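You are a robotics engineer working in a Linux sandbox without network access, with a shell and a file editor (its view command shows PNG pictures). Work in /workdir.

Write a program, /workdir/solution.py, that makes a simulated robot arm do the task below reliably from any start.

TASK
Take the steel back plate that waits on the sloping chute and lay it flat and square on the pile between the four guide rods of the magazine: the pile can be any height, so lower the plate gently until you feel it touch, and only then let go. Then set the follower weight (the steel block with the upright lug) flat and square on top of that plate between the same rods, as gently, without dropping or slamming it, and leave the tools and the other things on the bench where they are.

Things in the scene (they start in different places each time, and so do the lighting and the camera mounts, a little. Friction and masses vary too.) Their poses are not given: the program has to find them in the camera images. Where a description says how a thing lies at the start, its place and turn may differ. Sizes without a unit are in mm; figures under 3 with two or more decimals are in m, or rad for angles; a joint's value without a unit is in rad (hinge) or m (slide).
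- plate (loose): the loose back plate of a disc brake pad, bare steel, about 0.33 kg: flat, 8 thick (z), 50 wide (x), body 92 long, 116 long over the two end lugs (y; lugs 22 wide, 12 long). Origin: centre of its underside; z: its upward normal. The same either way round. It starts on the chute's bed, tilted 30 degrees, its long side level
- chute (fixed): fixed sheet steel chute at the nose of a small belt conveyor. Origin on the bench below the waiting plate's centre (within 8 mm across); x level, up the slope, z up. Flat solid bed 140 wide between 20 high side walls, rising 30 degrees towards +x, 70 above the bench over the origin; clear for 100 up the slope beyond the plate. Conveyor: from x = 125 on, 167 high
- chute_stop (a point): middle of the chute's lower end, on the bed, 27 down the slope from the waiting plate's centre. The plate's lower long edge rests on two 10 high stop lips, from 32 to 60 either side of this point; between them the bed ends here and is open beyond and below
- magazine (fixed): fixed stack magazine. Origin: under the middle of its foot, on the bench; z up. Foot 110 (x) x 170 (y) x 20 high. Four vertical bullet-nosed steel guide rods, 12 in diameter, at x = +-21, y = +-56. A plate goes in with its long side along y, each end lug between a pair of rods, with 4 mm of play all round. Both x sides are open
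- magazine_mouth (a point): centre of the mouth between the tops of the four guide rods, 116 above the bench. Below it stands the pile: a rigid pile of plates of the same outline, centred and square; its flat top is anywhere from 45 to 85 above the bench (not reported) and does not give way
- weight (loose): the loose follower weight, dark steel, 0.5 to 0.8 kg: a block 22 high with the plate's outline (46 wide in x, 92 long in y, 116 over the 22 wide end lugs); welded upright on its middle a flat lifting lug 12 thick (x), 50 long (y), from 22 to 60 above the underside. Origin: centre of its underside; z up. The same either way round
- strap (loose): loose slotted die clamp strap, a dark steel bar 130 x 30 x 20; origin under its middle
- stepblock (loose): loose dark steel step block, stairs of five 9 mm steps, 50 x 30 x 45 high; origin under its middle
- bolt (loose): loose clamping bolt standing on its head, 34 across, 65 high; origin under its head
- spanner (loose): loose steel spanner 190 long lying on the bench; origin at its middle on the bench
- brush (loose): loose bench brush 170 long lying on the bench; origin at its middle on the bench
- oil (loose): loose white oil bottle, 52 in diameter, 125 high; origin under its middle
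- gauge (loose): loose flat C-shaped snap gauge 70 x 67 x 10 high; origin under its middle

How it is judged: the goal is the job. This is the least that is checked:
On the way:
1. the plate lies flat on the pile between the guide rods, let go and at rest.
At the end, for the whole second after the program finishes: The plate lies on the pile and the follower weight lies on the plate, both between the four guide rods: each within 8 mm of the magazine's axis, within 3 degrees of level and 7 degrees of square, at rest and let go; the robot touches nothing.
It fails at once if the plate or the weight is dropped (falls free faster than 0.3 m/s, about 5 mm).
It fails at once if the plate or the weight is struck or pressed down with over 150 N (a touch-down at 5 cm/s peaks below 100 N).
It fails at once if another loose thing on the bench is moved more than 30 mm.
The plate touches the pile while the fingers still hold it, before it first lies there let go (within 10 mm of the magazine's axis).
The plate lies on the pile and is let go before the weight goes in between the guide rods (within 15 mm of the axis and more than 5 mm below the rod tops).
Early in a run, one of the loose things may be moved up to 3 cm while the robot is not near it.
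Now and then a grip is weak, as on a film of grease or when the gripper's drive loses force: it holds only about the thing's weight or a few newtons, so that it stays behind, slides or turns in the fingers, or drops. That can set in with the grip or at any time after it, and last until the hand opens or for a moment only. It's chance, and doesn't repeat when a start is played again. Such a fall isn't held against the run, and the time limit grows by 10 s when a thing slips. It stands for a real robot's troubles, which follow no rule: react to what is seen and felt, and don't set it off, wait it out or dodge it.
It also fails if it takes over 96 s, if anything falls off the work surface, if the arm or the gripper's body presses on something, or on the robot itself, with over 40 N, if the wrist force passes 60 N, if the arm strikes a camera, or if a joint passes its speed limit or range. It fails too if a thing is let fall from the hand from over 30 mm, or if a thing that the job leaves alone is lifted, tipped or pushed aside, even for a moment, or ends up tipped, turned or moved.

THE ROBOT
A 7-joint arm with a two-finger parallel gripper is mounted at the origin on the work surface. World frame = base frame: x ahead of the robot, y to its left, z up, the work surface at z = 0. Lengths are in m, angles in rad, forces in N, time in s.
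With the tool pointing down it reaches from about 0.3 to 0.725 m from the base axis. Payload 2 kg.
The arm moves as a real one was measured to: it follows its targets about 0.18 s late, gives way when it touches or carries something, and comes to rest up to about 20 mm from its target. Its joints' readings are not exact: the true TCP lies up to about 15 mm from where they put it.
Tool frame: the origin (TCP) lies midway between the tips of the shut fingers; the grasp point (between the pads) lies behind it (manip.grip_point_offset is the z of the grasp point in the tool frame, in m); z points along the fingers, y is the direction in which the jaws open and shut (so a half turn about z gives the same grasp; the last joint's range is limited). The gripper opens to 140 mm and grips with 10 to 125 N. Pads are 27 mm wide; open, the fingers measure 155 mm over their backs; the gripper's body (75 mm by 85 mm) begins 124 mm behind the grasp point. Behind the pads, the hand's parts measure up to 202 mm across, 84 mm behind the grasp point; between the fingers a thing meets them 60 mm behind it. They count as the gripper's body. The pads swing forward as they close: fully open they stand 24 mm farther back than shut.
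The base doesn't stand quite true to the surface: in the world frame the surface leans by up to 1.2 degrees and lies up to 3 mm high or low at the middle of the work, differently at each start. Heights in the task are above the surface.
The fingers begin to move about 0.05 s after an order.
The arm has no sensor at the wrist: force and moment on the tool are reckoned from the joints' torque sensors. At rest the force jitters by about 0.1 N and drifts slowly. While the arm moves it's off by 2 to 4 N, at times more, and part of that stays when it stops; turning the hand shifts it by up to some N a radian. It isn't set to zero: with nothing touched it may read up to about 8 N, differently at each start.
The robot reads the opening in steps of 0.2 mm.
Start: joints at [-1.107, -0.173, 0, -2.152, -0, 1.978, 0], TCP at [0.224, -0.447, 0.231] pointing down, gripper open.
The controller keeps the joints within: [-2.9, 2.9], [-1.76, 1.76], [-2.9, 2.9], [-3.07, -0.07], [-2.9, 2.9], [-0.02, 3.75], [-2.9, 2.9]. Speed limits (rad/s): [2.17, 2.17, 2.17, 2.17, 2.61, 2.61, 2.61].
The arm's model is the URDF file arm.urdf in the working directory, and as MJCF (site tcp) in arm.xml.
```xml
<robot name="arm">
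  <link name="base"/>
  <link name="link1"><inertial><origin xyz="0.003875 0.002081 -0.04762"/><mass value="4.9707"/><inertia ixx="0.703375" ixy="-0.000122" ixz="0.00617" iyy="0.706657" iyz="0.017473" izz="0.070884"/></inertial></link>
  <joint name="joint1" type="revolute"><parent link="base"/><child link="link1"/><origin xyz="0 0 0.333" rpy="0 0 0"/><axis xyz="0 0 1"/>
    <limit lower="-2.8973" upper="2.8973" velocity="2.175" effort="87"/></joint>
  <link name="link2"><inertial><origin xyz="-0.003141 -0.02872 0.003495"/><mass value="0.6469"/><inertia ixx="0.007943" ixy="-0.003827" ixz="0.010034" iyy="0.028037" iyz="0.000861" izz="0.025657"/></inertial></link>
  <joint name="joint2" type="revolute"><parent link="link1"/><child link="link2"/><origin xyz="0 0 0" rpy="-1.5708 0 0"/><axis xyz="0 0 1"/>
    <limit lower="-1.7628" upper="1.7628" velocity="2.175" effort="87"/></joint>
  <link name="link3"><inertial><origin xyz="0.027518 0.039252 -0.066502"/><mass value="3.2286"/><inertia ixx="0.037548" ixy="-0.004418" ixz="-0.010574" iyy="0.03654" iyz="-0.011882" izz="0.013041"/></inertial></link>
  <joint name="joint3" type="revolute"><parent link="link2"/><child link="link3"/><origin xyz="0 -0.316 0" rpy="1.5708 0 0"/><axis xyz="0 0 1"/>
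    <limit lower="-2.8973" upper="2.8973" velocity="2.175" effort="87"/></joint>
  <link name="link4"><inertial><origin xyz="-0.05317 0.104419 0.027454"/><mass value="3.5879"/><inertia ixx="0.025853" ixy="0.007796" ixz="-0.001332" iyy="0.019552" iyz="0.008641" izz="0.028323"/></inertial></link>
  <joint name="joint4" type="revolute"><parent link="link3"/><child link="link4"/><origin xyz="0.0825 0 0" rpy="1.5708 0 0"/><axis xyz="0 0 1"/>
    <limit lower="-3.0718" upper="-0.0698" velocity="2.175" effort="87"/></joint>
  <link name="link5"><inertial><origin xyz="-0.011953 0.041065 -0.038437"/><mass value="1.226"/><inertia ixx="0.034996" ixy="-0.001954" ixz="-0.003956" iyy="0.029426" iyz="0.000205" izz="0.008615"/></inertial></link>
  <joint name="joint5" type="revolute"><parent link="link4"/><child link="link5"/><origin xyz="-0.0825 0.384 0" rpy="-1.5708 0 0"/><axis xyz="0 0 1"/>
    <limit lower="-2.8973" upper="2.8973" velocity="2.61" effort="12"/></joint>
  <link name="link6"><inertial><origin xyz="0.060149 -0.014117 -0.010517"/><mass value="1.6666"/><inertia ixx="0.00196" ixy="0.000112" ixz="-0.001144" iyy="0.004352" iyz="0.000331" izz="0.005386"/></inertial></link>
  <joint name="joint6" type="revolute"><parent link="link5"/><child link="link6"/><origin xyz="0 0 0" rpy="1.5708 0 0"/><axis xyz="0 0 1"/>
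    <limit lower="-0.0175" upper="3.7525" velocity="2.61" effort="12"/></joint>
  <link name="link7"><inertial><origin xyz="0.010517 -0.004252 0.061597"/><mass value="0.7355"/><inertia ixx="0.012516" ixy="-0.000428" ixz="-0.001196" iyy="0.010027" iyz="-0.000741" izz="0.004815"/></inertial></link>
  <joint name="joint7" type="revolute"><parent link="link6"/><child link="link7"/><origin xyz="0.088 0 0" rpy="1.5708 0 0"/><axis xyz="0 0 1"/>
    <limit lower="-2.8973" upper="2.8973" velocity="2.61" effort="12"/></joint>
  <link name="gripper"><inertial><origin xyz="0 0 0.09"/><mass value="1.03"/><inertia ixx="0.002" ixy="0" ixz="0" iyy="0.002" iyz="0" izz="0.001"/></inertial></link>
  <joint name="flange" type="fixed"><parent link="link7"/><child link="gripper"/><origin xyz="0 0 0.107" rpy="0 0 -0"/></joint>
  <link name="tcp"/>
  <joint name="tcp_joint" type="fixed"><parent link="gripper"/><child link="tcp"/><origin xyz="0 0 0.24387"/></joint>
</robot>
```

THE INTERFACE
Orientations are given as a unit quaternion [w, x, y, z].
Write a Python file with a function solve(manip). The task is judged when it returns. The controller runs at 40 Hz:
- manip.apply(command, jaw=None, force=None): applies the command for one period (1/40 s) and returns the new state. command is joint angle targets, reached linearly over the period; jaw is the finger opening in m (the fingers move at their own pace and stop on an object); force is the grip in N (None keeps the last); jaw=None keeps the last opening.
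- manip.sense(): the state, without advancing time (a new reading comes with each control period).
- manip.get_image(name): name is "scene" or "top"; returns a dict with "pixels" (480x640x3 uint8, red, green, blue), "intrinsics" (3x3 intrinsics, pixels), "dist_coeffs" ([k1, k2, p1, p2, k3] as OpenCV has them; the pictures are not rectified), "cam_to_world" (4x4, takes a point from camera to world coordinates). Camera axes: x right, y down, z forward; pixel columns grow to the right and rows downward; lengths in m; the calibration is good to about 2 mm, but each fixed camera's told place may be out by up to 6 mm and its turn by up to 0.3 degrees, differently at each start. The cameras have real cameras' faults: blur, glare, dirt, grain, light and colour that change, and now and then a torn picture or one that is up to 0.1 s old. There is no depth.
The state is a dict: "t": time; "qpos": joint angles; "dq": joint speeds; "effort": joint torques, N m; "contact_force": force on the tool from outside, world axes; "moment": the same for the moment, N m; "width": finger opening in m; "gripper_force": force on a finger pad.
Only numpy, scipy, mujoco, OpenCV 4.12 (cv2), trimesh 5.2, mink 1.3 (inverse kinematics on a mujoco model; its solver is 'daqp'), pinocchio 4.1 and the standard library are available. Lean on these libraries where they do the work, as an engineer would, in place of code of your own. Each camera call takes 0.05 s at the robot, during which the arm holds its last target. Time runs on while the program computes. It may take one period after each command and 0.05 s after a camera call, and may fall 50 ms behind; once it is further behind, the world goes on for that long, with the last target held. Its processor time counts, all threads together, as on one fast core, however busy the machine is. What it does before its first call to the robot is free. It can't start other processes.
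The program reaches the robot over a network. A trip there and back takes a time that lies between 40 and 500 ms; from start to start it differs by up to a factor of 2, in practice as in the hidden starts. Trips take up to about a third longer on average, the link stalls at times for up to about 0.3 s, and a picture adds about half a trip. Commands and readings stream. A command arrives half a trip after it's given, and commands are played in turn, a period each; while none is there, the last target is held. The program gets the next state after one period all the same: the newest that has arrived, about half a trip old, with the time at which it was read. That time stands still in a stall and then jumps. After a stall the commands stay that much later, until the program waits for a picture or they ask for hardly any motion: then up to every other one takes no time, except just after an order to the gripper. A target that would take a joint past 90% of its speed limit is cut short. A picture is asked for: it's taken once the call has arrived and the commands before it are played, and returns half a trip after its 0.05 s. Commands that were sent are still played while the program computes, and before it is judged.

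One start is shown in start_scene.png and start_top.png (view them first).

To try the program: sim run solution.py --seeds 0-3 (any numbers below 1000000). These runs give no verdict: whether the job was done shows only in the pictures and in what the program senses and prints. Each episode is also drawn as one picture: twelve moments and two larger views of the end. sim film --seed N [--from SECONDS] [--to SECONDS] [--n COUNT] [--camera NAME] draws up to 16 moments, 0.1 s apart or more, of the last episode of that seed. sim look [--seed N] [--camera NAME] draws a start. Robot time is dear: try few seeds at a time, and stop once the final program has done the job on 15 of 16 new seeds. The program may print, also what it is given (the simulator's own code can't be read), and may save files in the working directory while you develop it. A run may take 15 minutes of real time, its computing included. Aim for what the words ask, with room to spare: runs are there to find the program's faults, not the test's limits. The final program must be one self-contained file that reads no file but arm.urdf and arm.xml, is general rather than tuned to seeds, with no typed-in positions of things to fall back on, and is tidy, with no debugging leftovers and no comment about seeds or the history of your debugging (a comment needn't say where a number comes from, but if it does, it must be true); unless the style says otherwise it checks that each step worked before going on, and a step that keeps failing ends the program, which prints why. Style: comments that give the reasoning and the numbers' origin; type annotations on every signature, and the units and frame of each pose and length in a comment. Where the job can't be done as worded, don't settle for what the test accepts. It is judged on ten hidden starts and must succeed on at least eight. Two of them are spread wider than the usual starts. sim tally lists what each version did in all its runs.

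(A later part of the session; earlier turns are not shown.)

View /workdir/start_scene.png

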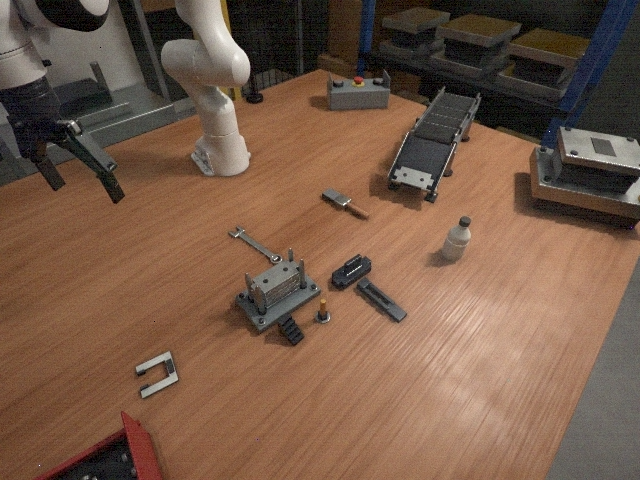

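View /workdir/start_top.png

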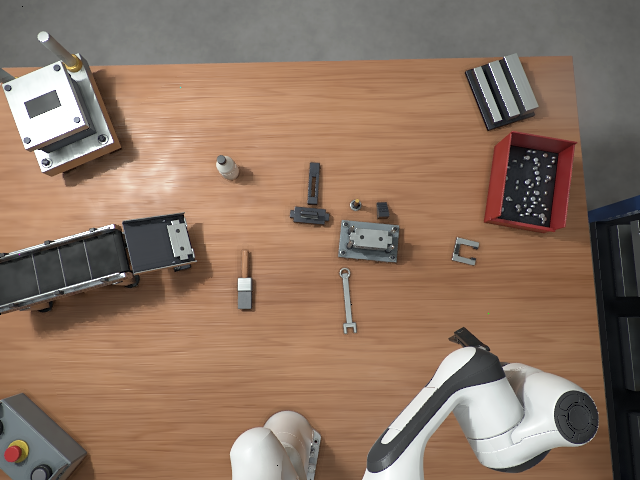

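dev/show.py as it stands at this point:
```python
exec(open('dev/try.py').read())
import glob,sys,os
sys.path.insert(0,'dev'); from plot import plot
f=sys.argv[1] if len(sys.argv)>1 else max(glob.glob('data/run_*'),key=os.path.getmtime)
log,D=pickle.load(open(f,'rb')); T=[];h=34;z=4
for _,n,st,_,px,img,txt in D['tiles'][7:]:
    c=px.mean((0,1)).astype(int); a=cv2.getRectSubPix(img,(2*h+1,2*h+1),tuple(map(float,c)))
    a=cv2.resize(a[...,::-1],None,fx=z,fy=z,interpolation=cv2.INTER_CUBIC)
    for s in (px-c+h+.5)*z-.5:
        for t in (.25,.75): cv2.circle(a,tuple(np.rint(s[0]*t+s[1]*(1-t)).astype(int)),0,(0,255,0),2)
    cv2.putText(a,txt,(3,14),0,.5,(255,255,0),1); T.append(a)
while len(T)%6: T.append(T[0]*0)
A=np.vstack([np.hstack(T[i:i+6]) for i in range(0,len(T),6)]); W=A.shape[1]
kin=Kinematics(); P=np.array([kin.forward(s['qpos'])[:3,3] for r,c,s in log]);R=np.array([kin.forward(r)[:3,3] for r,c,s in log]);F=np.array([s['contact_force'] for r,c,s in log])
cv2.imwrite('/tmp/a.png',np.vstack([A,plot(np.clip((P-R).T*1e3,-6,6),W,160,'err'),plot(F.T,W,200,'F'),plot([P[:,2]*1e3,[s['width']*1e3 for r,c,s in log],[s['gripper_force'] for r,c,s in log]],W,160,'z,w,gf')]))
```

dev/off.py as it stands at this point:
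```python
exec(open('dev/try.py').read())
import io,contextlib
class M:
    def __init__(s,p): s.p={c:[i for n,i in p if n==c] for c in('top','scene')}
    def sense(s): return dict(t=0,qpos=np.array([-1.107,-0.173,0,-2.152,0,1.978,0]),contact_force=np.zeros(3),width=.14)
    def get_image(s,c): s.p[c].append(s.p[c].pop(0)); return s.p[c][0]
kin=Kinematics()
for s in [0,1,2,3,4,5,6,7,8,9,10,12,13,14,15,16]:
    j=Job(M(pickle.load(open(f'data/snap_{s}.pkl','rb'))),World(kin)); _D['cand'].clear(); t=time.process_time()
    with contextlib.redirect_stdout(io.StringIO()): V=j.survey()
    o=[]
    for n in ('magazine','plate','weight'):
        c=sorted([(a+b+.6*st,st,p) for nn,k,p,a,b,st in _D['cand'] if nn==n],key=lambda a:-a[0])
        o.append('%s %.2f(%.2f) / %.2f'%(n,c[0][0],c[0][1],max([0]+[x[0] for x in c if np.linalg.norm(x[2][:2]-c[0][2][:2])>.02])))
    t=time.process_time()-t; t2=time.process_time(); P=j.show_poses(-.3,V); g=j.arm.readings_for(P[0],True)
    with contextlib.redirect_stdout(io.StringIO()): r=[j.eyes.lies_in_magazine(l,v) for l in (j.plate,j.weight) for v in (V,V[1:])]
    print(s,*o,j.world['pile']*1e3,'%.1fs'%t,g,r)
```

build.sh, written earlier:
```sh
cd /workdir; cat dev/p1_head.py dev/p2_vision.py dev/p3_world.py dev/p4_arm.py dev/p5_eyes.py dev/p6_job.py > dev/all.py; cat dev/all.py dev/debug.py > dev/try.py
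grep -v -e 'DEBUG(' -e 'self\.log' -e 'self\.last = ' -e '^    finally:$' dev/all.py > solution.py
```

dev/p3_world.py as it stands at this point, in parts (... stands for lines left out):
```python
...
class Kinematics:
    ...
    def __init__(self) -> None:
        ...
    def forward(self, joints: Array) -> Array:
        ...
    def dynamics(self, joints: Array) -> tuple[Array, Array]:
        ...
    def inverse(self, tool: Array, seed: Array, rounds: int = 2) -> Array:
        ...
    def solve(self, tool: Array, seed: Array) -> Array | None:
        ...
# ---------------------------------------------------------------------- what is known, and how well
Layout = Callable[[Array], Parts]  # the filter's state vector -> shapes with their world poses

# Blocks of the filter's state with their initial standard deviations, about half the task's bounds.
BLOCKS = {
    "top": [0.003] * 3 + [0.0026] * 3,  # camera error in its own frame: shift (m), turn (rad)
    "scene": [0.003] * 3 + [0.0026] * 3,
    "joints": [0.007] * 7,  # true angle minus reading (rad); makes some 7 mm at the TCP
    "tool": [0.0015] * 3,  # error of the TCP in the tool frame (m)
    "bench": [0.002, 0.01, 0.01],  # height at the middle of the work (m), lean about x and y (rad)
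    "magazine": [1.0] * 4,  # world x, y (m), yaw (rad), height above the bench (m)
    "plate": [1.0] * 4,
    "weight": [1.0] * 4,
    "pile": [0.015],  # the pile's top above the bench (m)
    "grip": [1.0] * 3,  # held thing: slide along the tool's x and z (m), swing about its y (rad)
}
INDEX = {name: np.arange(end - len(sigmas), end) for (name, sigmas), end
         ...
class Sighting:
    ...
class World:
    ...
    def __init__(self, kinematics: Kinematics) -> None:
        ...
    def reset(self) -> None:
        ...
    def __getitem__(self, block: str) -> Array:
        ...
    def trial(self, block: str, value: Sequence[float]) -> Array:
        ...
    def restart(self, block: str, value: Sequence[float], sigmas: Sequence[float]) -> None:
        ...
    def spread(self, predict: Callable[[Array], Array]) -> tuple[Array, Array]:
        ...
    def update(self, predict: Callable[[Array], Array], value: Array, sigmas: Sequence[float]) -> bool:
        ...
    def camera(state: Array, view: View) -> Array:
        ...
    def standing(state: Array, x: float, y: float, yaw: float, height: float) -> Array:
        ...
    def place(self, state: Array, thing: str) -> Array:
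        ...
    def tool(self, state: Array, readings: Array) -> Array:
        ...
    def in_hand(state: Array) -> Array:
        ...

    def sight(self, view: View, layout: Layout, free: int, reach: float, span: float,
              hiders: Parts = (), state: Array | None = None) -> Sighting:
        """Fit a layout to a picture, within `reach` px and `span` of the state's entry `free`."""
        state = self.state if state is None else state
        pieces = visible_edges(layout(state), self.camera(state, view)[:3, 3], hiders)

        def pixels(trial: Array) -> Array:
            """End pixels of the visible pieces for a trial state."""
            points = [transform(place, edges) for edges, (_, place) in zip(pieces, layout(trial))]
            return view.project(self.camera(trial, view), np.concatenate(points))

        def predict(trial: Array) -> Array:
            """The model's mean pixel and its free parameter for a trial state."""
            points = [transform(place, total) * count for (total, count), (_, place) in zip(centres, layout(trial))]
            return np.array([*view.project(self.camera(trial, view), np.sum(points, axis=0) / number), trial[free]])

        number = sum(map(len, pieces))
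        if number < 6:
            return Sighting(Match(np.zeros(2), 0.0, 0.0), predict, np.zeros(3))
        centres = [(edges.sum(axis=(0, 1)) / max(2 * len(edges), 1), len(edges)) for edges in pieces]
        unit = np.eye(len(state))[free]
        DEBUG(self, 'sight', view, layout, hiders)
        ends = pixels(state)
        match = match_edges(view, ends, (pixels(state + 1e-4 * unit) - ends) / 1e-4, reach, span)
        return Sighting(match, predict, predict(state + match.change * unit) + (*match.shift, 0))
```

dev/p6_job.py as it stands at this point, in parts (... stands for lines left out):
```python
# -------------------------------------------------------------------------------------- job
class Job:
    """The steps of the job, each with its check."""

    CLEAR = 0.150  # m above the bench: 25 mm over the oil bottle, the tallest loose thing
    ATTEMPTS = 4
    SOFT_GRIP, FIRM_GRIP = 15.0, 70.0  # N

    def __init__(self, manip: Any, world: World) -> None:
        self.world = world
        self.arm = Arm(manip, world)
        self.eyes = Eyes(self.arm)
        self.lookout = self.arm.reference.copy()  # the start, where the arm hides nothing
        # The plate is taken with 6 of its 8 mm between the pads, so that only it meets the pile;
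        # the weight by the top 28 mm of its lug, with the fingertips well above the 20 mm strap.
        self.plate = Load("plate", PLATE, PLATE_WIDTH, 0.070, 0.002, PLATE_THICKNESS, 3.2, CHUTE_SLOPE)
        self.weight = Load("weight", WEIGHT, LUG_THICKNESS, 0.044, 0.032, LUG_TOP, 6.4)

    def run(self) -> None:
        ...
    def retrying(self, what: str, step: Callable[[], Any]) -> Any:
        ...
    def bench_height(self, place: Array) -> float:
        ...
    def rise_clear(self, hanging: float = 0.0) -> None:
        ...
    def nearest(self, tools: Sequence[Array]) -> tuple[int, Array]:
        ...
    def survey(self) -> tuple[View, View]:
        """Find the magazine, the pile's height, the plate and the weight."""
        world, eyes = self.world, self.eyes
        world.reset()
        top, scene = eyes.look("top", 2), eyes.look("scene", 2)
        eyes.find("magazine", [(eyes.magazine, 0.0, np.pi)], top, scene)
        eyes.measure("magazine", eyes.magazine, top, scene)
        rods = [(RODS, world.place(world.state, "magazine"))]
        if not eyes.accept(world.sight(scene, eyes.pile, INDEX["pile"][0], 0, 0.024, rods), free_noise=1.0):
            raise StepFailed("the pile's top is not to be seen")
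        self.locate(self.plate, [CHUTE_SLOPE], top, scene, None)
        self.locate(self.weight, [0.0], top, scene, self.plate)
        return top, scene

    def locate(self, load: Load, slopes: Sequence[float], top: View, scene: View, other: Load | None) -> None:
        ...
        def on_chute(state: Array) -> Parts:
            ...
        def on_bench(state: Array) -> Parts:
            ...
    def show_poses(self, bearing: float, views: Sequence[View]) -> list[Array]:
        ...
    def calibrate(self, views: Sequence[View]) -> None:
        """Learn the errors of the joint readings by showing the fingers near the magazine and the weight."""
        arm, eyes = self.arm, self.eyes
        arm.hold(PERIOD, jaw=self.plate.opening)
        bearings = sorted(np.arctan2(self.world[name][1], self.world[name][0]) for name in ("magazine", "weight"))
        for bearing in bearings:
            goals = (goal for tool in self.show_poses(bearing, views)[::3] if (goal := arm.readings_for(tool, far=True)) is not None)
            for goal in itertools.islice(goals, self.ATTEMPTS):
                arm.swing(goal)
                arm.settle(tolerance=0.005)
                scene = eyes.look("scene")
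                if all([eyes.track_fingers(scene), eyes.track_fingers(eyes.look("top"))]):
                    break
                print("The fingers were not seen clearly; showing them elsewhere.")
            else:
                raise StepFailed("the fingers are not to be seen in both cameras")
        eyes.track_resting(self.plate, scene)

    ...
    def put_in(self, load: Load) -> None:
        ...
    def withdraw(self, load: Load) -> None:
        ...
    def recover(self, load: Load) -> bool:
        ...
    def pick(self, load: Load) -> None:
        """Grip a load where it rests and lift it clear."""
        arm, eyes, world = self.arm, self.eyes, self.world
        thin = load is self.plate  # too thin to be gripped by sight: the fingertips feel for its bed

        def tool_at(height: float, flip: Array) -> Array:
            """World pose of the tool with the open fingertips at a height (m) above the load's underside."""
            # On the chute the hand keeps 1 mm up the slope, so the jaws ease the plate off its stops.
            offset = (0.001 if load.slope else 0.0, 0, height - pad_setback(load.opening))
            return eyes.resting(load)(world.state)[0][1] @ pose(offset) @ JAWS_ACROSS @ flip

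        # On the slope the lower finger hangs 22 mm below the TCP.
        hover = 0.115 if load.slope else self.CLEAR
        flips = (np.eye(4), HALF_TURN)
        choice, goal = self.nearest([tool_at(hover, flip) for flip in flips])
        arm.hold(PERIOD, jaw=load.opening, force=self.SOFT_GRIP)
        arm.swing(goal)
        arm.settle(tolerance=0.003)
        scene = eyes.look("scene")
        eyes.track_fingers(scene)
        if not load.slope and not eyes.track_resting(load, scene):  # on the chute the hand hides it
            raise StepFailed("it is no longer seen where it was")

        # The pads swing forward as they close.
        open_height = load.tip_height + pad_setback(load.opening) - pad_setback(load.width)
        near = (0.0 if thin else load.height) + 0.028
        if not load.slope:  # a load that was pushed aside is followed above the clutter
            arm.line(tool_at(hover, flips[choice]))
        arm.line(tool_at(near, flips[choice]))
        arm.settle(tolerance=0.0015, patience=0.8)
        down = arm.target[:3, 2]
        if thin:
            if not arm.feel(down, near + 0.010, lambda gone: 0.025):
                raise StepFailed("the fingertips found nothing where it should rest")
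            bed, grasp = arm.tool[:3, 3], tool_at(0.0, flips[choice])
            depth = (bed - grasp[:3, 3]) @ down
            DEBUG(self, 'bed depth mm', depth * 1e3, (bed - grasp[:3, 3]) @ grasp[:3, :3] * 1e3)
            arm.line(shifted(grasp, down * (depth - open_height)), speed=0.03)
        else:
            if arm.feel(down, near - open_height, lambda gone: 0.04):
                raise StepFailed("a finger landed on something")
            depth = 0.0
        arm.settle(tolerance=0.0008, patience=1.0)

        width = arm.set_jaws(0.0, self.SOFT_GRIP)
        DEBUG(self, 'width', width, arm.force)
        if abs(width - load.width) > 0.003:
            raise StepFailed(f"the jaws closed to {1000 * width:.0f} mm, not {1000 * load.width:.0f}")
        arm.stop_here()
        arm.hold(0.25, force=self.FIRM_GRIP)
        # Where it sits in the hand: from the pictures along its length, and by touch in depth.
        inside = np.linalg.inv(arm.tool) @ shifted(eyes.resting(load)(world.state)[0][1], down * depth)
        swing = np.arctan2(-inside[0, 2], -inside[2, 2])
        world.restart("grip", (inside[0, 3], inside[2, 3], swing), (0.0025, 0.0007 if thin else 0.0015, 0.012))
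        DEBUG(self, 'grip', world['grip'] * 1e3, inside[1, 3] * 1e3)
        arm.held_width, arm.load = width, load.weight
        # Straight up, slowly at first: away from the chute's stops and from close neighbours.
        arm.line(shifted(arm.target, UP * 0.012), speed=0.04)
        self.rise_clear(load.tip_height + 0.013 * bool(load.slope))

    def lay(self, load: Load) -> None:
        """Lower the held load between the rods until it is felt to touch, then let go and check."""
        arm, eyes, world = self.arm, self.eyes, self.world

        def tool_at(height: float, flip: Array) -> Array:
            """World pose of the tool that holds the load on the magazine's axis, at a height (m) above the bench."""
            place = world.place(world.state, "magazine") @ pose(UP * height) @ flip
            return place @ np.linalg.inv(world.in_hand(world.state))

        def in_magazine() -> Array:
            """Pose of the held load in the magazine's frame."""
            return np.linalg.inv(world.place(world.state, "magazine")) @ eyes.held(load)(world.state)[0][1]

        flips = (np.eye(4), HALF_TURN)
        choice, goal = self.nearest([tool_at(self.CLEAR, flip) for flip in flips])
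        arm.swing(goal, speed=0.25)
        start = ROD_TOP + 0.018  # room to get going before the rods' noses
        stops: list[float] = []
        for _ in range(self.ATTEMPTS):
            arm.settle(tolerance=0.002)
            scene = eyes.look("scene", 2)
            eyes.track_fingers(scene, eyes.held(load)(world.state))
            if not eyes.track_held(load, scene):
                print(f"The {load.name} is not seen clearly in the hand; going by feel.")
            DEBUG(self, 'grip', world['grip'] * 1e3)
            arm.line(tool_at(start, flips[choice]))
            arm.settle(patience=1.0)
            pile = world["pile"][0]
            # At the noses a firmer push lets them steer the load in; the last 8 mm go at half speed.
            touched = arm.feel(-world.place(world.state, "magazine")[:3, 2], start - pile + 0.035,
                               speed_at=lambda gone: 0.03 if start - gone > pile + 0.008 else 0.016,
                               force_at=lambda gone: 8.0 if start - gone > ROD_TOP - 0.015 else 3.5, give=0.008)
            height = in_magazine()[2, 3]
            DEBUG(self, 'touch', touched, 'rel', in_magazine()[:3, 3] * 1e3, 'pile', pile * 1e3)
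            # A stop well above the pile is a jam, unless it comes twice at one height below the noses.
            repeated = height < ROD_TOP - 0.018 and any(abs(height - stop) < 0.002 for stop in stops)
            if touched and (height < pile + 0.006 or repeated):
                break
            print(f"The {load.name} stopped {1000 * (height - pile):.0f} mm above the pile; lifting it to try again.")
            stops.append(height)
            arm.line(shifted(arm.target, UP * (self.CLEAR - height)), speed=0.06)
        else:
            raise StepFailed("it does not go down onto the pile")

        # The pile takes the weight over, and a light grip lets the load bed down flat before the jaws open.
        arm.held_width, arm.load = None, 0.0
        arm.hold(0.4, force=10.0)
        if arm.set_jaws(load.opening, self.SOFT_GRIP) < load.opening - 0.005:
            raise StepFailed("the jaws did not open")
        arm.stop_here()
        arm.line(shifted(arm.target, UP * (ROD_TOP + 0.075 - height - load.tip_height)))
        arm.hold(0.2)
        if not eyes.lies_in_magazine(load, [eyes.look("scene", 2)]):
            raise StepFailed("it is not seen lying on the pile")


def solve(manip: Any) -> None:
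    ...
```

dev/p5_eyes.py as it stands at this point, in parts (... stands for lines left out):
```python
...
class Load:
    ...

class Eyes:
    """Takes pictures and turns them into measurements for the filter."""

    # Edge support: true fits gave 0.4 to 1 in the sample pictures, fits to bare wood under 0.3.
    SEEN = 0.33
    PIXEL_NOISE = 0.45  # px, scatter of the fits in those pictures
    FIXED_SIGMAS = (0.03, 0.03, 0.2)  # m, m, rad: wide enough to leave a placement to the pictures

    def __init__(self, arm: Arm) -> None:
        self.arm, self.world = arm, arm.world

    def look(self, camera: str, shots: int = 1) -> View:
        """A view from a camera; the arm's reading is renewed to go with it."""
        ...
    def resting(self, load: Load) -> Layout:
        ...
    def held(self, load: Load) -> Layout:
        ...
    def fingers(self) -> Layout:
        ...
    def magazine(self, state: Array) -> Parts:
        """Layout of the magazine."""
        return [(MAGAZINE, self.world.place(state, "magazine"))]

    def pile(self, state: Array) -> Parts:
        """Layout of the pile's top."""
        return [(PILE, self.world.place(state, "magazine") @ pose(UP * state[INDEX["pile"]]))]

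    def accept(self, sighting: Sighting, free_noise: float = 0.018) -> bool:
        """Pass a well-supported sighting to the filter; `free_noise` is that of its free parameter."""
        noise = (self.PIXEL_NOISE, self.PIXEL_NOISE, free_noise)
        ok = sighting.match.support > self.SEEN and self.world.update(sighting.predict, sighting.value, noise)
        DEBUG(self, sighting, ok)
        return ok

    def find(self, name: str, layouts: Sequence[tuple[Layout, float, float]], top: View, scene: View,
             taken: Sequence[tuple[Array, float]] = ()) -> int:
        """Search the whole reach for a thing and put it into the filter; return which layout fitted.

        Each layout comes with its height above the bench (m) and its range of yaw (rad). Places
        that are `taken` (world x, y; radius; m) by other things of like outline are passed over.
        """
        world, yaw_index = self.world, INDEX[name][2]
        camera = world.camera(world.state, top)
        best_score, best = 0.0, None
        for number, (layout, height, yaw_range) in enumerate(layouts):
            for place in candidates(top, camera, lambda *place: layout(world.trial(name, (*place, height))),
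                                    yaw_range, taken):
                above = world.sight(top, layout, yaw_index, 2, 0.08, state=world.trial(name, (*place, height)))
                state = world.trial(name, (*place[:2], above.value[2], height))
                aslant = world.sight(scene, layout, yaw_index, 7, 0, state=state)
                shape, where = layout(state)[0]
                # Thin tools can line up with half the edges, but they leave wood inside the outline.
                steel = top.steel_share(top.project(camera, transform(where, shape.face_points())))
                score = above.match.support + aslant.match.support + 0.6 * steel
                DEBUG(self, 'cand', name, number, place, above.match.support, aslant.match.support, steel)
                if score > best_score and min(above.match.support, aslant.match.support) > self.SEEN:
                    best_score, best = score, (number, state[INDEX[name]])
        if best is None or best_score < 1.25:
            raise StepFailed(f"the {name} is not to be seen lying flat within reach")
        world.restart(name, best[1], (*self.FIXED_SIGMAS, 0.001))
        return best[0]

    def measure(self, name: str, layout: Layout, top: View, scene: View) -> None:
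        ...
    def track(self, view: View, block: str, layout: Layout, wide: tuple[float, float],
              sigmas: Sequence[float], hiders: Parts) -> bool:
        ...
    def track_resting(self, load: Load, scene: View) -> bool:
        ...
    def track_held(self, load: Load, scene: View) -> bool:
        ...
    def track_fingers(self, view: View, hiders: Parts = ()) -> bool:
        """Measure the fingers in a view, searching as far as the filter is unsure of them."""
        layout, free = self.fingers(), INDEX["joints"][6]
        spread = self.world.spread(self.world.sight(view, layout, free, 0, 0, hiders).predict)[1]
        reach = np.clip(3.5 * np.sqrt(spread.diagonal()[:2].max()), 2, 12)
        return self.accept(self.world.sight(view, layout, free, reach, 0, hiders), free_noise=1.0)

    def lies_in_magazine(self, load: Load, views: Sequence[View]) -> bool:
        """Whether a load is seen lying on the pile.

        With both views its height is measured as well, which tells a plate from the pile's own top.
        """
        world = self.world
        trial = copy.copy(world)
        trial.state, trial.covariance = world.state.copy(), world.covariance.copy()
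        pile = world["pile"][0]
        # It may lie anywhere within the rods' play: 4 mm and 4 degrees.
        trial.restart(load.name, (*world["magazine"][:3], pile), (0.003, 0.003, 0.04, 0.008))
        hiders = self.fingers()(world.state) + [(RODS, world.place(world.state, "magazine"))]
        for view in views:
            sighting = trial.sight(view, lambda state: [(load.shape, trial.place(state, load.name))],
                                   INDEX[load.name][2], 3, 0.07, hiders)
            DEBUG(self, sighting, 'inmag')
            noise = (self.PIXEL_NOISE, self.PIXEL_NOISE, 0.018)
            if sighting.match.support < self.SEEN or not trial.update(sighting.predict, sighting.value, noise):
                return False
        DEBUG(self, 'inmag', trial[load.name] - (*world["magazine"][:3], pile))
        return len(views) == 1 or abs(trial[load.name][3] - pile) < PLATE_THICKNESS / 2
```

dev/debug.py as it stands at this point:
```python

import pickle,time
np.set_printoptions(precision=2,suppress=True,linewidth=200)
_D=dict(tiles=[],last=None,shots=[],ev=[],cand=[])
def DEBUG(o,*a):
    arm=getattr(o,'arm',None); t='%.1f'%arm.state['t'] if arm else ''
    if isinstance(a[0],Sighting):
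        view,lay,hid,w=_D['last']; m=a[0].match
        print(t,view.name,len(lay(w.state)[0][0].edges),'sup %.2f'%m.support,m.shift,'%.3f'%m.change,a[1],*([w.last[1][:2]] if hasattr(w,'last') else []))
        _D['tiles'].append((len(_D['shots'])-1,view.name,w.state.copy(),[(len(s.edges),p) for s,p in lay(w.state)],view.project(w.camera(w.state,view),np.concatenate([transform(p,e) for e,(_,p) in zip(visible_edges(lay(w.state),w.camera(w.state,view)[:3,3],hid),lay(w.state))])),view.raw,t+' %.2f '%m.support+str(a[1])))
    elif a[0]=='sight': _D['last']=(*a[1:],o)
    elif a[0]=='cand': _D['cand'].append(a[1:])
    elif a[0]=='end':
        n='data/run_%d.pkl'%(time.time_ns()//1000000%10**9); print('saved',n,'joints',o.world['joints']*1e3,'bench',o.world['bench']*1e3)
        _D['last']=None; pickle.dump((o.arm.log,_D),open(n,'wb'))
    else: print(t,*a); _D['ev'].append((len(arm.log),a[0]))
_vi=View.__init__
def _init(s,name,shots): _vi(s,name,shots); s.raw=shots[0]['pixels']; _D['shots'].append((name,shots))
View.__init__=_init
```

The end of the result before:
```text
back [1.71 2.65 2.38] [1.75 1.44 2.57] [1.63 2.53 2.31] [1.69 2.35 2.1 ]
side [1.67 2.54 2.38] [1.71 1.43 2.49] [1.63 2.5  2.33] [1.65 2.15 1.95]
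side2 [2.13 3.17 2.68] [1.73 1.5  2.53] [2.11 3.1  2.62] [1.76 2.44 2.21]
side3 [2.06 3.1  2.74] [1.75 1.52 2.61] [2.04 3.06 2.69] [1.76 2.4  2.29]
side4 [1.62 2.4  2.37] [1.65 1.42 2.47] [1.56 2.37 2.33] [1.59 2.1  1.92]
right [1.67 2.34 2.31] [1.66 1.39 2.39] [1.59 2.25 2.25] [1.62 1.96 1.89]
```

```bash
cd /workdir; python - <<'E'
s=open('dev/p3_world.py').read()
s=s.replace('"joints": [0.007] * 7,  # true angle minus reading (rad); makes some 7 mm at the TCP','"joints": [0.007] * 4 + [0.011] * 3,  # true angle minus reading (rad); some 8 mm at the TCP')
open('dev/p3_world.py','w').write(s)
s=open('dev/p6_job.py').read()
s=s.replace('''            bed, grasp = arm.tool[:3, 3], tool_at(0.0, flips[choice])
''','''            eyes.touched_bed(load)
            bed, grasp = arm.tool[:3, 3], tool_at(0.0, flips[choice])
''')
s=s.replace('''        # The pile takes the weight over''','''        eyes.touched_pile(load)
        # The pile takes the weight over''')
open('dev/p6_job.py','w').write(s)
s=open('dev/p5_eyes.py').read()
s=s.replace('''    def lies_in_magazine''','''    def touched_bed(self, load: Load) -> None:
        """Tell the filter that the fingertips are on the plane that a load rests on."""
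        resting, fingers = self.resting(load), self.fingers()
        tips = np.array([0, 0, -pad_setback(self.arm.state["width"])])
        self.touched(lambda state: transform(np.linalg.inv(resting(state)[0][1]) @ fingers(state)[0][1], tips)[2:])

    def touched_pile(self, load: Load) -> None:
        """Tell the filter that the held load is on the pile."""
        held = self.held(load)
        self.touched(lambda state: (np.linalg.inv(self.pile(state)[0][1]) @ held(state)[0][1])[2:3, 3])

    def touched(self, gap: Callable[[Array], Array]) -> None:
        """Tell the filter that a gap (m, a function of the state) is closed, unless that is implausible."""
        DEBUG(self, 'gap mm', gap(self.world.state) * 1e3)
        if abs(gap(self.world.state)[0]) < 0.006:
            self.world.update(gap, np.zeros(1), [0.0008])

    def lies_in_magazine''')
open('dev/p5_eyes.py','w').write(s)
E
sh dev/build.sh; sim run dev/try.py --seeds 3 | tail -n +11; python dev/show.py
```

View /tmp/a.png

```text
    6.6 scene 44 sup 0.72 [0.65 0.53] 0.000 True [4.03 1.99]
    6.8 top 44 sup 0.74 [-0.23  2.7 ] 0.000 True [1.42 2.22]
    9.6 scene 44 sup 0.65 [-0.35 -0.35] 0.000 True [1.35 1.14]
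    9.8 top 44 sup 0.56 [0.35 0.65] 0.000 True [0.83 0.79]
    9.8 track plate Match(shift=array([0.  , 0.23]), change=0.0, support=0.5684042065843564) Match(shift=array([0.  , 0.23]), change=0.0, support=0.5684042065843564)
    9.8 scene 76 sup 0.57 [0.   0.23] 0.000 True [0.59 0.61]
    12.1 scene 44 sup 0.59 [ 1.12 -0.76] 0.000 True [1.04 1.44]
    15.3 gap mm [0.64]
    15.3 bed depth mm -0.03796197617769947 [-0.24 -0.55 -0.04]
    16.9 width 0.049227 [-0.89  0.84 -2.41]
    17.2 grip [-0.47  1.81 -1.54] 1.4697825920346463
    21.8 scene 44 sup 0.60 [ 2.65 -1.  ] 0.000 True [1.67 0.93]
    21.8 track grip Match(shift=array([-0.35,  1.  ]), change=0.0, support=0.4057690758081991) Match(shift=array([ 0.53, -2.  ]), change=0.283026505283417, support=0.39701321134065476)
    21.8 scene 76 sup 0.41 [-0.35  1.  ] 0.000 True [1.16 0.85]
    21.8 grip [-1.76  2.06 -0.13]
    26.5 touch True rel [-1.13 -0.6  57.48] pile 57.43328483630977
    26.5 gap mm [0.05]
    29.3 scene 76 sup 0.51 [0.88 0.12] -0.015 inmag [0.]
    29.3 inmag [ 0.    0.   -0.01  0.  ]
    32.3 scene 44 sup 0.64 [1. 0.] 0.000 True [0.92 0.63]
    32.3 track weight Match(shift=array([-0.12,  0.23]), change=-0.004908317236277039, support=0.4820897219710834) Match(shift=array([-0.12,  0.23]), change=-0.004908317236277039, support=0.4820897219710834)
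    32.3 scene 104 sup 0.48 [-0.12  0.23] -0.005 True [0.59 0.61]
    37.5 width 0.011163 [0.98 0.12 0.87]
    37.8 grip [-0.69 32.88 -2.55] -0.10434476500059686
    42.5 scene 44 sup 0.42 [ 0.12 -0.59] 0.000 True [0.59 0.56]
    42.5 track grip Match(shift=array([-0.77,  1.12]), change=0.015473050346731024, support=0.47663207539671815) Match(shift=array([-0.77,  1.12]), change=0.015473050346731024, support=0.47663207539671815)
    42.5 scene 104 sup 0.48 [-0.77  1.12] 0.015 True [1.12 0.9 ]
    42.5 grip [-2.7  33.99  3.57]
    46.7 touch True rel [-0.38 -0.03 65.99] pile 65.29569225130405
    46.7 gap mm [0.69]
    49.2 scene 104 sup 0.48 [0.82 0.58] 0.013 inmag [0.]
    49.2 inmag [ 0.    0.    0.01 -0.  ]
    Done: the plate and the weight lie in the magazine.
    saved data/run_220745897.pkl joints [ 1.91  1.48  2.7  -8.84 19.9  -3.24 -1.48] bench [-0.47  1.37 -8.9 ]
seed 3 drawn, picture: /workdir/pics/film_20_3.png
1 run
```

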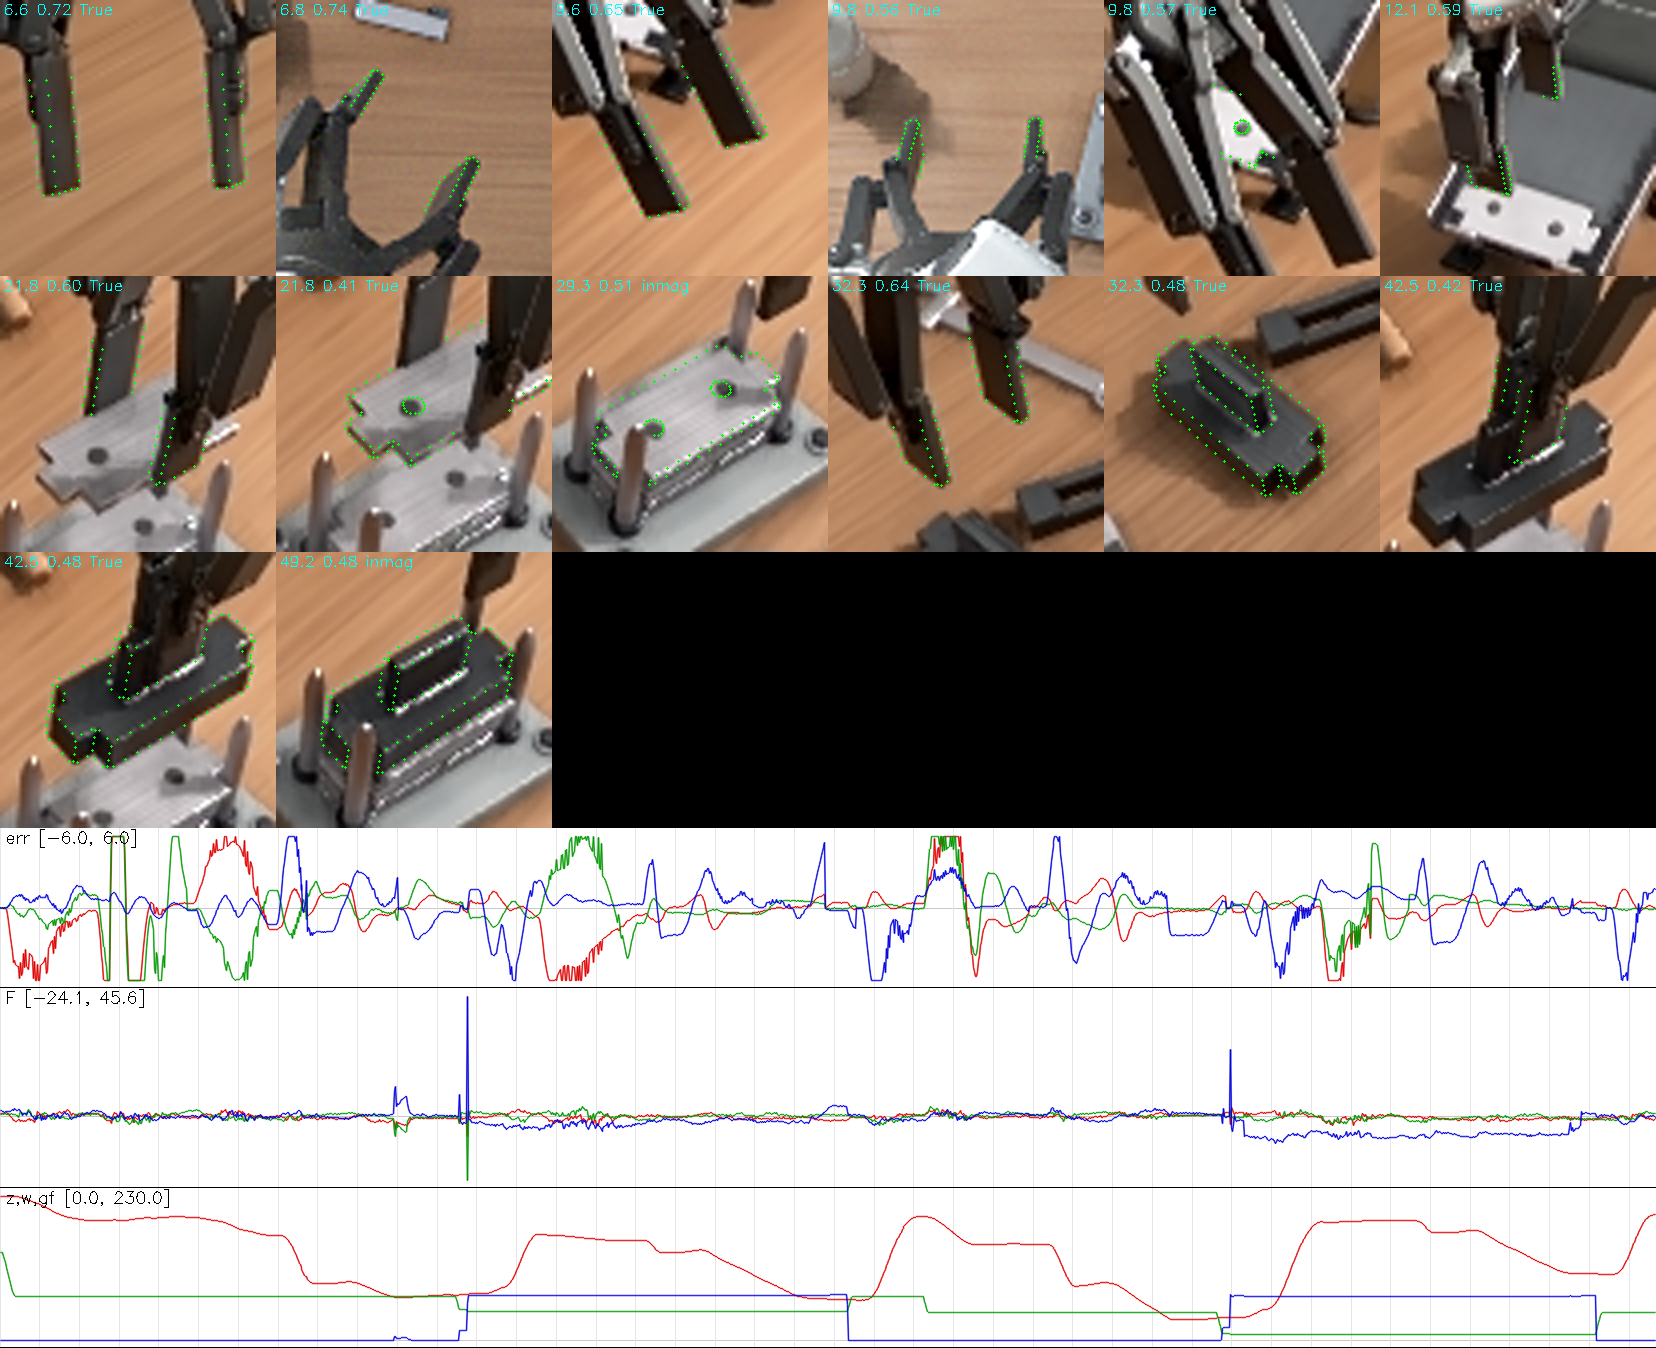

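```bash
cd /workdir; python - <<'E'
s=open('dev/p5_eyes.py').read()
a=s.index('    def lies_in_magazine')
s=s[:a]+'''    def fit_in_magazine(self, shape: Shape, height: float, views: Sequence[View]) -> tuple[float, float]:
        """Fit a level shape between the rods, near a height (m above the bench), leaving the filter as it is.

        Returns its support in the last view (0 if it does not fit) and its measured height (m).
        """
        trial = copy.copy(self.world)
        trial.state, trial.covariance = trial.state.copy(), trial.covariance.copy()
        # It may lie anywhere within the rods' play: 4 mm and 4 degrees.
        trial.restart("plate", (*trial["magazine"][:3], height), (0.003, 0.003, 0.04, 0.008))
        hiders = self.fingers()(trial.state) + [(RODS, trial.place(trial.state, "magazine"))]
        for view in views:
            sighting = trial.sight(view, lambda state: [(shape, trial.place(state, "plate"))],
                                   INDEX["plate"][2], 3, 0.07, hiders)
            DEBUG(self, sighting, 'inmag')
            if not trial.update(sighting.predict, sighting.value, (self.PIXEL_NOISE, self.PIXEL_NOISE, self.TURN_NOISE)):
                return 0.0, height
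        DEBUG(self, 'inmag mm', 1e3 * (trial["plate"] - (*trial["magazine"][:3], self.world["pile"][0])))
        return sighting.match.support, trial["plate"][3]

    def lies_in_magazine(self, load: Load, views: Sequence[View]) -> bool:
        """Whether a load is seen lying on the pile; the scene view comes last."""
        pile = self.world["pile"][0]
        if load.shape is PLATE:
            # It looks just like the pile's own top, 8 mm lower, and it takes both views to tell
            # them apart. One view shows only that nothing lies askew.
            support, height = self.fit_in_magazine(PILE, pile + PLATE_THICKNESS / len(views), views)
            return support > self.SEEN and (len(views) == 1 or height > pile + PLATE_THICKNESS / 2)
        # The weight shares the plates' outline, so it must also fit better than a bare pile does.
        support, _ = self.fit_in_magazine(load.shape, pile, views)
        return support > max(self.SEEN, self.fit_in_magazine(PILE, pile, views)[0] - 0.05)


'''
s=s.replace("    FIXED_SIGMAS","    TURN_NOISE = 0.018  # rad, likewise\n    FIXED_SIGMAS",1).replace("free_noise: float = 0.018","free_noise: float = TURN_NOISE")
open('dev/p5_eyes.py','w').write(s)

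s=open('dev/p3_world.py').read()
s=s.replace('''        pieces = visible_edges(layout(state), self.camera(state, view)[:3, 3], hiders)
''','''        eye = self.camera(state, view)[:3, 3]
        pieces = visible_edges(layout(state), eye, hiders)
''').replace("        if number < 6:\n","        if number <= max(5, 0.4 * sum(map(len, visible_edges(layout(state), eye)))):  # too little of it is in sight\n")
s=s.replace('''        centres = [(edges.sum(axis=(0, 1)) / max(2 * len(edges), 1), len(edges)) for edges in pieces]
''','').replace('''        number = sum(map(len, pieces))
''','').replace('''
        def pixels(trial''','''        number = sum(map(len, pieces))
        centres = [(edges.sum(axis=(0, 1)) / max(2 * len(edges), 1), len(edges)) for edges in pieces]

        def pixels(trial''').replace("np.sum(points, axis=0) / number","np.sum(points, axis=0) / max(number, 1)").replace("transform(place, total) * count for (total, count)","transform(place, centre) * count for (centre, count)")
open('dev/p3_world.py','w').write(s)

s=open('dev/p6_job.py').read()
s=s.replace('''                scene = eyes.look("scene")
                if all([eyes.track_fingers(scene), eyes.track_fingers(eyes.look("top"))]):''','''                if all([eyes.track_fingers(eyes.look(camera)) for camera in ("scene", "top")]):''').replace("        eyes.track_resting(self.plate, scene)\n","")
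s=s.replace('''        if not load.slope and not eyes.track_resting(load, scene):  # on the chute the hand hides it''','''        if not eyes.track_resting(load, scene) and not load.slope:  # on the chute the hand may hide it''')
s=s.replace('''        width = arm.set_jaws(0.0, self.SOFT_GRIP)
        DEBUG(self, 'width', width, arm.force)
        if abs(width - load.width) > 0.003:
            raise StepFailed(f"the jaws closed to {1000 * width:.0f} mm, not {1000 * load.width:.0f}")
        arm.stop_here()
        arm.hold(0.25, force=self.FIRM_GRIP)
''','''        width = self.grip(load)
''')
s=s.replace('''    def lay(self''','''    def grip(self, load: Load) -> float:
        """Close the jaws on a load, anew if the grip is felt to be weak; return their opening (m)."""
        arm = self.arm
        for attempt in range(self.ATTEMPTS):
            if attempt:
                print(f"The grip on the {load.name} is weak; gripping again.")
                arm.set_jaws(load.opening, self.SOFT_GRIP)
            width = arm.set_jaws(0.0, self.SOFT_GRIP)
            DEBUG(self, 'width', width, arm.force)
            if abs(width - load.width) > 0.003:
                raise StepFailed(f"the jaws closed to {1000 * width:.0f} mm, not {1000 * load.width:.0f}")
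            arm.stop_here()
            for force in np.linspace(self.SOFT_GRIP, self.FIRM_GRIP, 12):  # a sudden rise jolts the load
                arm.step(arm.reference, force=float(force))
            arm.hold(0.15)
            if arm.state["gripper_force"] > self.FIRM_GRIP / 3:
                return width
        raise StepFailed("the grip stays weak")

    def lay(self''')
s=s.replace("15.0, 70.0","15.0, 60.0")
s=s.replace('''        choice, goal = self.nearest([tool_at(self.CLEAR, flip) for flip in flips])
''','''        # The load is inspected 50 mm beyond the magazine, where the scene camera has no pile behind it.
        away = (world.place(world.state, "magazine")[:3, 3] - self.scene_camera) * (1, 1, 0)
        away *= 0.05 / np.linalg.norm(away)
        choice, goal = self.nearest([shifted(tool_at(self.CLEAR, flip), away) for flip in flips])
''')
s=s.replace('''            eyes.track_fingers(scene, eyes.held(load)(world.state))
''','''            if load is self.plate:  # the dark fingers do not show against the dark weight
                eyes.track_fingers(scene, eyes.held(load)(world.state))
''')
s=s.replace('''            arm.line(shifted(arm.target, UP * (self.CLEAR - height)), speed=0.06)
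''','''            arm.line(shifted(arm.target, UP * (self.CLEAR - height)), speed=0.06)
            arm.line(shifted(arm.target, away))
''')
s=s.replace('''        # The pile takes the weight over, and a light grip lets the load bed down flat before the jaws open.
        arm.held_width, arm.load = None, 0.0
        arm.hold(0.4, force=10.0)
''','''        arm.held_width, arm.load = None, 0.0
        arm.hold(0.3)  # the pile takes the weight over before the jaws open
''')
s=s.replace('''        # The plate is taken with''','''        self.scene_camera = np.zeros(3)  # m, world; known after the survey
        # The plate is taken with''').replace('''        eyes.find("magazine", [''','''        self.scene_camera = scene.told_pose[:3, 3]
        eyes.find("magazine", [''')
open('dev/p6_job.py','w').write(s)
s=open('dev/debug.py').read()
s=s.replace("    if isinstance(a[0],Sighting):\n","    if isinstance(a[0],Sighting) and a[0].match.support==0: print(t,'hidden')\n    elif isinstance(a[0],Sighting):\n")
s=s.replace("        print(t,view.name,len(lay(w.state)[0][0].edges),'sup %.2f'%m.support,m.shift,'%.3f'%m.change,a[1],*([w.last[1][:2]] if hasattr(w,'last') else []))","        if arm.log or a[1] is not True: print(t,view.name,{80:'mag',40:'pile',76:'plate',104:'weight',44:'fingers'}.get(len(lay(w.state)[0][0].edges)),'%.2f'%m.support,m.shift,'%.3f'%m.change,'' if a[1] is True else a[1])")
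s=s.replace("    elif a[0]=='sight'","    elif a[0]=='track':\n        if np.abs(a[2].shift-a[3].shift).max()>1: print(t,*a)\n    elif a[0]=='sight'")
open('dev/debug.py','w').write(s)
E
sh dev/build.sh; python dev/off.py | sed 's/.*\] \[\(.*\)$/\1/' | tr '\n' ' '; sim run dev/try.py --seeds 0,1,2,5
```

```text
np.False_, True, False, False] np.False_, True, False, False] np.False_, True, False, False] np.False_, True, False, False] np.False_, True, False, False] np.False_, True, False, False] np.False_, True, False, False] np.False_, True, False, False] np.False_, True, False, False] np.False_, True, False, False] np.False_, True, False, False] np.False_, True, False, False] np.False_, True, False, False] np.False_, True, False, False] np.False_, True, False, False] np.False_, True, False, False] seed 0: ran (50.4 s, 3.59 s of it while the program computed)
  peaks (forces smoothed over 0.04 s; joint_speed as a share of its limit): {'wrist_N': 7.59, 'joint_speed': 0.53}
  printed:
    6.3 scene fingers 0.79 [0.35 0.88] 0.000 
    6.5 top fingers 0.69 [-1.77  2.89] 0.000 
    8.5 scene fingers 0.61 [0.65 0.42] 0.000 
    8.7 top fingers 0.78 [ 0.   -0.47] 0.000 
    11.6 scene fingers 0.87 [ 2.77 -1.11] 0.000 
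    11.6 scene plate 0.86 [ 0.   -0.35] 0.000 
    14.3 gap mm [3.24]
    14.3 bed depth mm -0.2209951474902911 [ 0.28 -0.83 -0.22]
    15.9 width 0.049044000000000004 [-4.66  1.66 -5.75]
    16.3 grip [ 0.25  0.51 -0.88] 0.6882153843482536
    21.8 scene fingers 0.67 [-0.23 -0.35] 0.000 
    21.8 scene plate 0.53 [0.46 0.65] -0.014 
    21.8 grip [ 0.47  0.78 -6.09]
    26.3 touch True rel [ 0.01  0.07 80.48] pile 79.2088575191845
    26.3 gap mm [1.28]
    29.5 scene pile 0.66 [ 0.47 -0.35] 0.000 inmag
    29.5 inmag mm [ 0.56  0.91 -0.05  8.89]
    32.4 scene fingers 0.72 [-0.65  0.58] 0.000 
    32.4 scene weight 0.53 [ 0.   -0.12] -0.005 
    37.6 width 0.011346 [ 5.46 -3.58 -2.46]
    38.0 grip [ 0.51 31.93  1.57] 0.3738562142003854
    42.8 scene weight 0.57 [ 0.23 -0.47] -0.011 
    42.8 grip [-0.18 31.6  -1.33]
    46.9 touch True rel [ 0.33  0.81 88.21] pile 87.93627898463957
    46.9 gap mm [0.27]
    49.0 scene weight 0.44 [ 0.23 -0.12] 0.036 inmag
    49.0 inmag mm [ 0.32  0.44 29.95  0.28]
    49.0 scene pile 0.30 [2.  0.7] 0.003 inmag
    49.0 inmag mm [ 3.17  2.89  2.49 -2.33]
    Done: the plate and the weight lie in the magazine.
    saved data/run_220903552.pkl joints [-0.99  7.28 -1.17 -5.51 20.04 -0.51 -3.29] bench [ 2.89 10.21 -3.22]
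seed 1: ran (48.79 s, 3.69 s of it while the program computed)
  peaks (forces smoothed over 0.04 s; joint_speed as a share of its limit): {'wrist_N': 7.23, 'joint_speed': 0.43}
  printed:
    6.5 scene fingers 0.75 [2.12 0.65] 0.000 
    6.7 top fingers 0.76 [-2.65  3.3 ] 0.000 
    9.0 scene fingers 0.69 [ 0.88 -0.47] 0.000 
    9.2 top fingers 0.82 [ 0.47 -0.35] 0.000 
    11.7 scene fingers 0.90 [ 2.35 -1.12] 0.000 
    11.7 scene plate 0.86 [-0.12  0.  ] -0.020 
    14.4 gap mm [1.1]
    14.4 bed depth mm -0.06000724612350021 [ 0.49 -0.37 -0.06]
    15.8 width 0.049044000000000004 [ 0.37  3.49 -4.78]
    16.3 grip [ 0.45  0.47 -0.6 ] 0.3504916521201301
    20.4 scene fingers 0.68 [-0.65  0.  ] 0.000 
    20.4 scene plate 0.63 [0.23 0.47] -0.013 
    20.4 grip [ 0.43  0.63 -3.92]
    25.2 touch True rel [-0.16  0.05 52.19] pile 50.34496691045419
    25.2 gap mm [1.84]
    27.9 scene pile 0.84 [0. 0.] 0.006 inmag
    27.9 inmag mm [-0.  -0.   5.1  8. ]
    29.7 scene fingers 0.89 [ 1.   -0.23] 0.000 
    29.7 scene weight 0.61 [0. 0.] 0.000 
    34.9 width 0.011346 [-3.06  2.34 -2.18]
    35.3 grip [ 0.04 31.29  0.98] -0.28014403846399194
    40.1 scene weight 0.55 [-0.53  0.  ] 0.005 
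    40.1 grip [-1.07 31.04  2.85]
    45.0 touch True rel [-0.67  0.05 60.51] pile 59.176136758940196
    45.0 gap mm [1.33]
    47.4 scene weight 0.43 [0.65 0.35] 0.036 inmag
    47.4 inmag mm [ 1.22  0.79 30.65 -0.86]
    47.4 scene pile 0.31 [-0.23 -0.77] 0.069 inmag
    47.4 inmag mm [-0.76 -0.1  57.49  2.16]
    Done: the plate and the weight lie in the magazine.
    saved data/run_220903088.pkl joints [  0.22   3.47   2.24 -10.11  18.03  -1.26  -3.87] bench [-0.21  0.62  0.64]
seed 2: ran (47.8 s, 3.78 s of it while the program computed)
  peaks (forces smoothed over 0.04 s; joint_speed as a share of its limit): {'wrist_N': 8.49, 'joint_speed': 0.48}
  printed:
    6.5 scene fingers 0.67 [3.12 2.24] 0.000 
    6.6 top fingers 0.70 [0.12 1.65] 0.000 
    8.8 scene fingers 0.43 [-0.47  0.  ] 0.000 
    9.0 top fingers 0.78 [ 0.35 -0.47] 0.000 
    11.2 scene fingers 0.31 [ 3.12 -1.35] 0.000 False
    11.2 scene plate 0.84 [ 0.   -0.23] 0.000 
    13.9 gap mm [3.84]
    13.9 bed depth mm -0.2893762633814033 [ 0.   -0.22 -0.29]
    15.5 width 0.049044000000000004 [ 0.3   1.07 -5.79]
    16.0 grip [-0.08  0.92  0.26] -1.40684602027763
    21.0 scene fingers 0.79 [ 1.88 -1.41] 0.000 
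    21.0 scene plate 0.41 [-1.53  1.88] 0.019 
    21.0 grip [-3.9   1.43  8.19]
    25.0 touch True rel [-0.31 -0.47 83.17] pile 82.93094503845487
    25.0 gap mm [0.24]
    27.4 scene pile 0.62 [1.12 0.65] 0.020 inmag
    27.4 inmag mm [ 2.09  1.45 16.91  6.29]
    29.3 scene fingers 0.90 [ 2.12 -0.65] 0.000 
    29.3 scene weight 0.59 [-0.12  0.12] 0.005 
    33.8 width 0.011346 [-2.89 -0.19 -2.13]
    34.2 grip [ 0.01 32.34  0.33] -0.4283151130134444
    40.0 scene weight 0.51 [1.47 0.65] 0.031 
    40.0 grip [ 2.23 33.86  9.9 ]
    43.8 touch True rel [-0.49  0.03 90.65] pile 90.88761649215003
    43.8 gap mm [-0.24]
    46.4 scene weight 0.40 [0.   1.23] 0.041 inmag
    46.4 inmag mm [ 0.55 -0.3  34.6  -3.34]
    46.4 scene pile 0.26 [-2.12  1.  ] 0.072 inmag
    46.4 inmag mm [-3.04 -3.33 59.82 -3.09]
    Done: the plate and the weight lie in the magazine.
    saved data/run_220900540.pkl joints [  3.05   3.82   4.14 -10.32  18.67  -1.74  -0.8 ] bench [ 0.88 10.48 -1.38]
seed 5: ran (48.91 s, 3.65 s of it while the program computed)
  peaks (forces smoothed over 0.04 s; joint_speed as a share of its limit): {'wrist_N': 7.78, 'joint_speed': 0.43}
  printed:
    6.4 scene fingers 0.92 [-0.65  1.23] 0.000 
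    6.6 top fingers 0.71 [-1.23  3.11] 0.000 
    8.7 scene fingers 0.81 [ 0.12 -0.23] 0.000 
    8.9 top fingers 0.45 [0.88 0.  ] 0.000 
    11.6 scene fingers 0.89 [ 2.47 -1.12] 0.000 
    11.6 scene plate 0.81 [-0.35 -0.23] 0.009 
    14.4 gap mm [2.09]
    14.4 bed depth mm -0.1373861757849242 [ 0.59 -0.89 -0.14]
    16.4 width 0.049044000000000004 [-0.82 -5.68 -3.68]
    16.8 grip [-0.28  0.45 -2.56] 1.4955652264717485
    21.1 scene fingers 0.71 [ 0.   -0.23] 0.000 
    21.1 scene plate 0.53 [0.12 0.77] -0.007 
    21.1 grip [-0.55  0.69 -3.64]
    25.7 touch True rel [-0.2   0.39 61.2 ] pile 59.88485708225331
    25.7 gap mm [1.32]
    28.3 scene pile 0.83 [-0.12  0.47] -0.006 inmag
    28.3 inmag mm [ 0.07 -0.38 -4.7   6.81]
    30.2 scene fingers 0.73 [-0.58 -0.24] 0.000 
    30.2 scene weight 0.54 [0.23 0.12] 0.006 
    35.6 width 0.011346 [ 1.94 -6.19 -0.23]
    36.1 grip [-0.29 30.77  0.05] -0.16121522395073917
    40.5 scene weight 0.58 [ 0.88 -0.35] 0.024 
    40.5 grip [ 0.99 30.82  7.14]
    45.2 touch True rel [-0.54  0.16 68.17] pile 68.3566432762027
    45.2 gap mm [-0.19]
    47.5 scene weight 0.49 [0.42 0.23] 0.027 inmag
    47.5 inmag mm [ 0.71  0.47 22.4  -0.56]
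    47.5 scene pile 0.42 [ 2.58 -2.35] 0.041 inmag
    47.5 inmag mm [ 2.5   4.57 34.4   6.06]
    Done: the plate and the weight lie in the magazine.
    saved data/run_220899953.pkl joints [ 0.23  5.51  1.16 -8.84 19.26 -0.29 -3.24] bench [ 0.38 13.68 -1.43]
seed 0 drawn, picture: /workdir/pics/film_24_0.png
seed 1 drawn, picture: /workdir/pics/film_24_1.png
seed 2 drawn, picture: /workdir/pics/film_24_2.png
seed 5 drawn, picture: /workdir/pics/film_24_5.png
4 run
```

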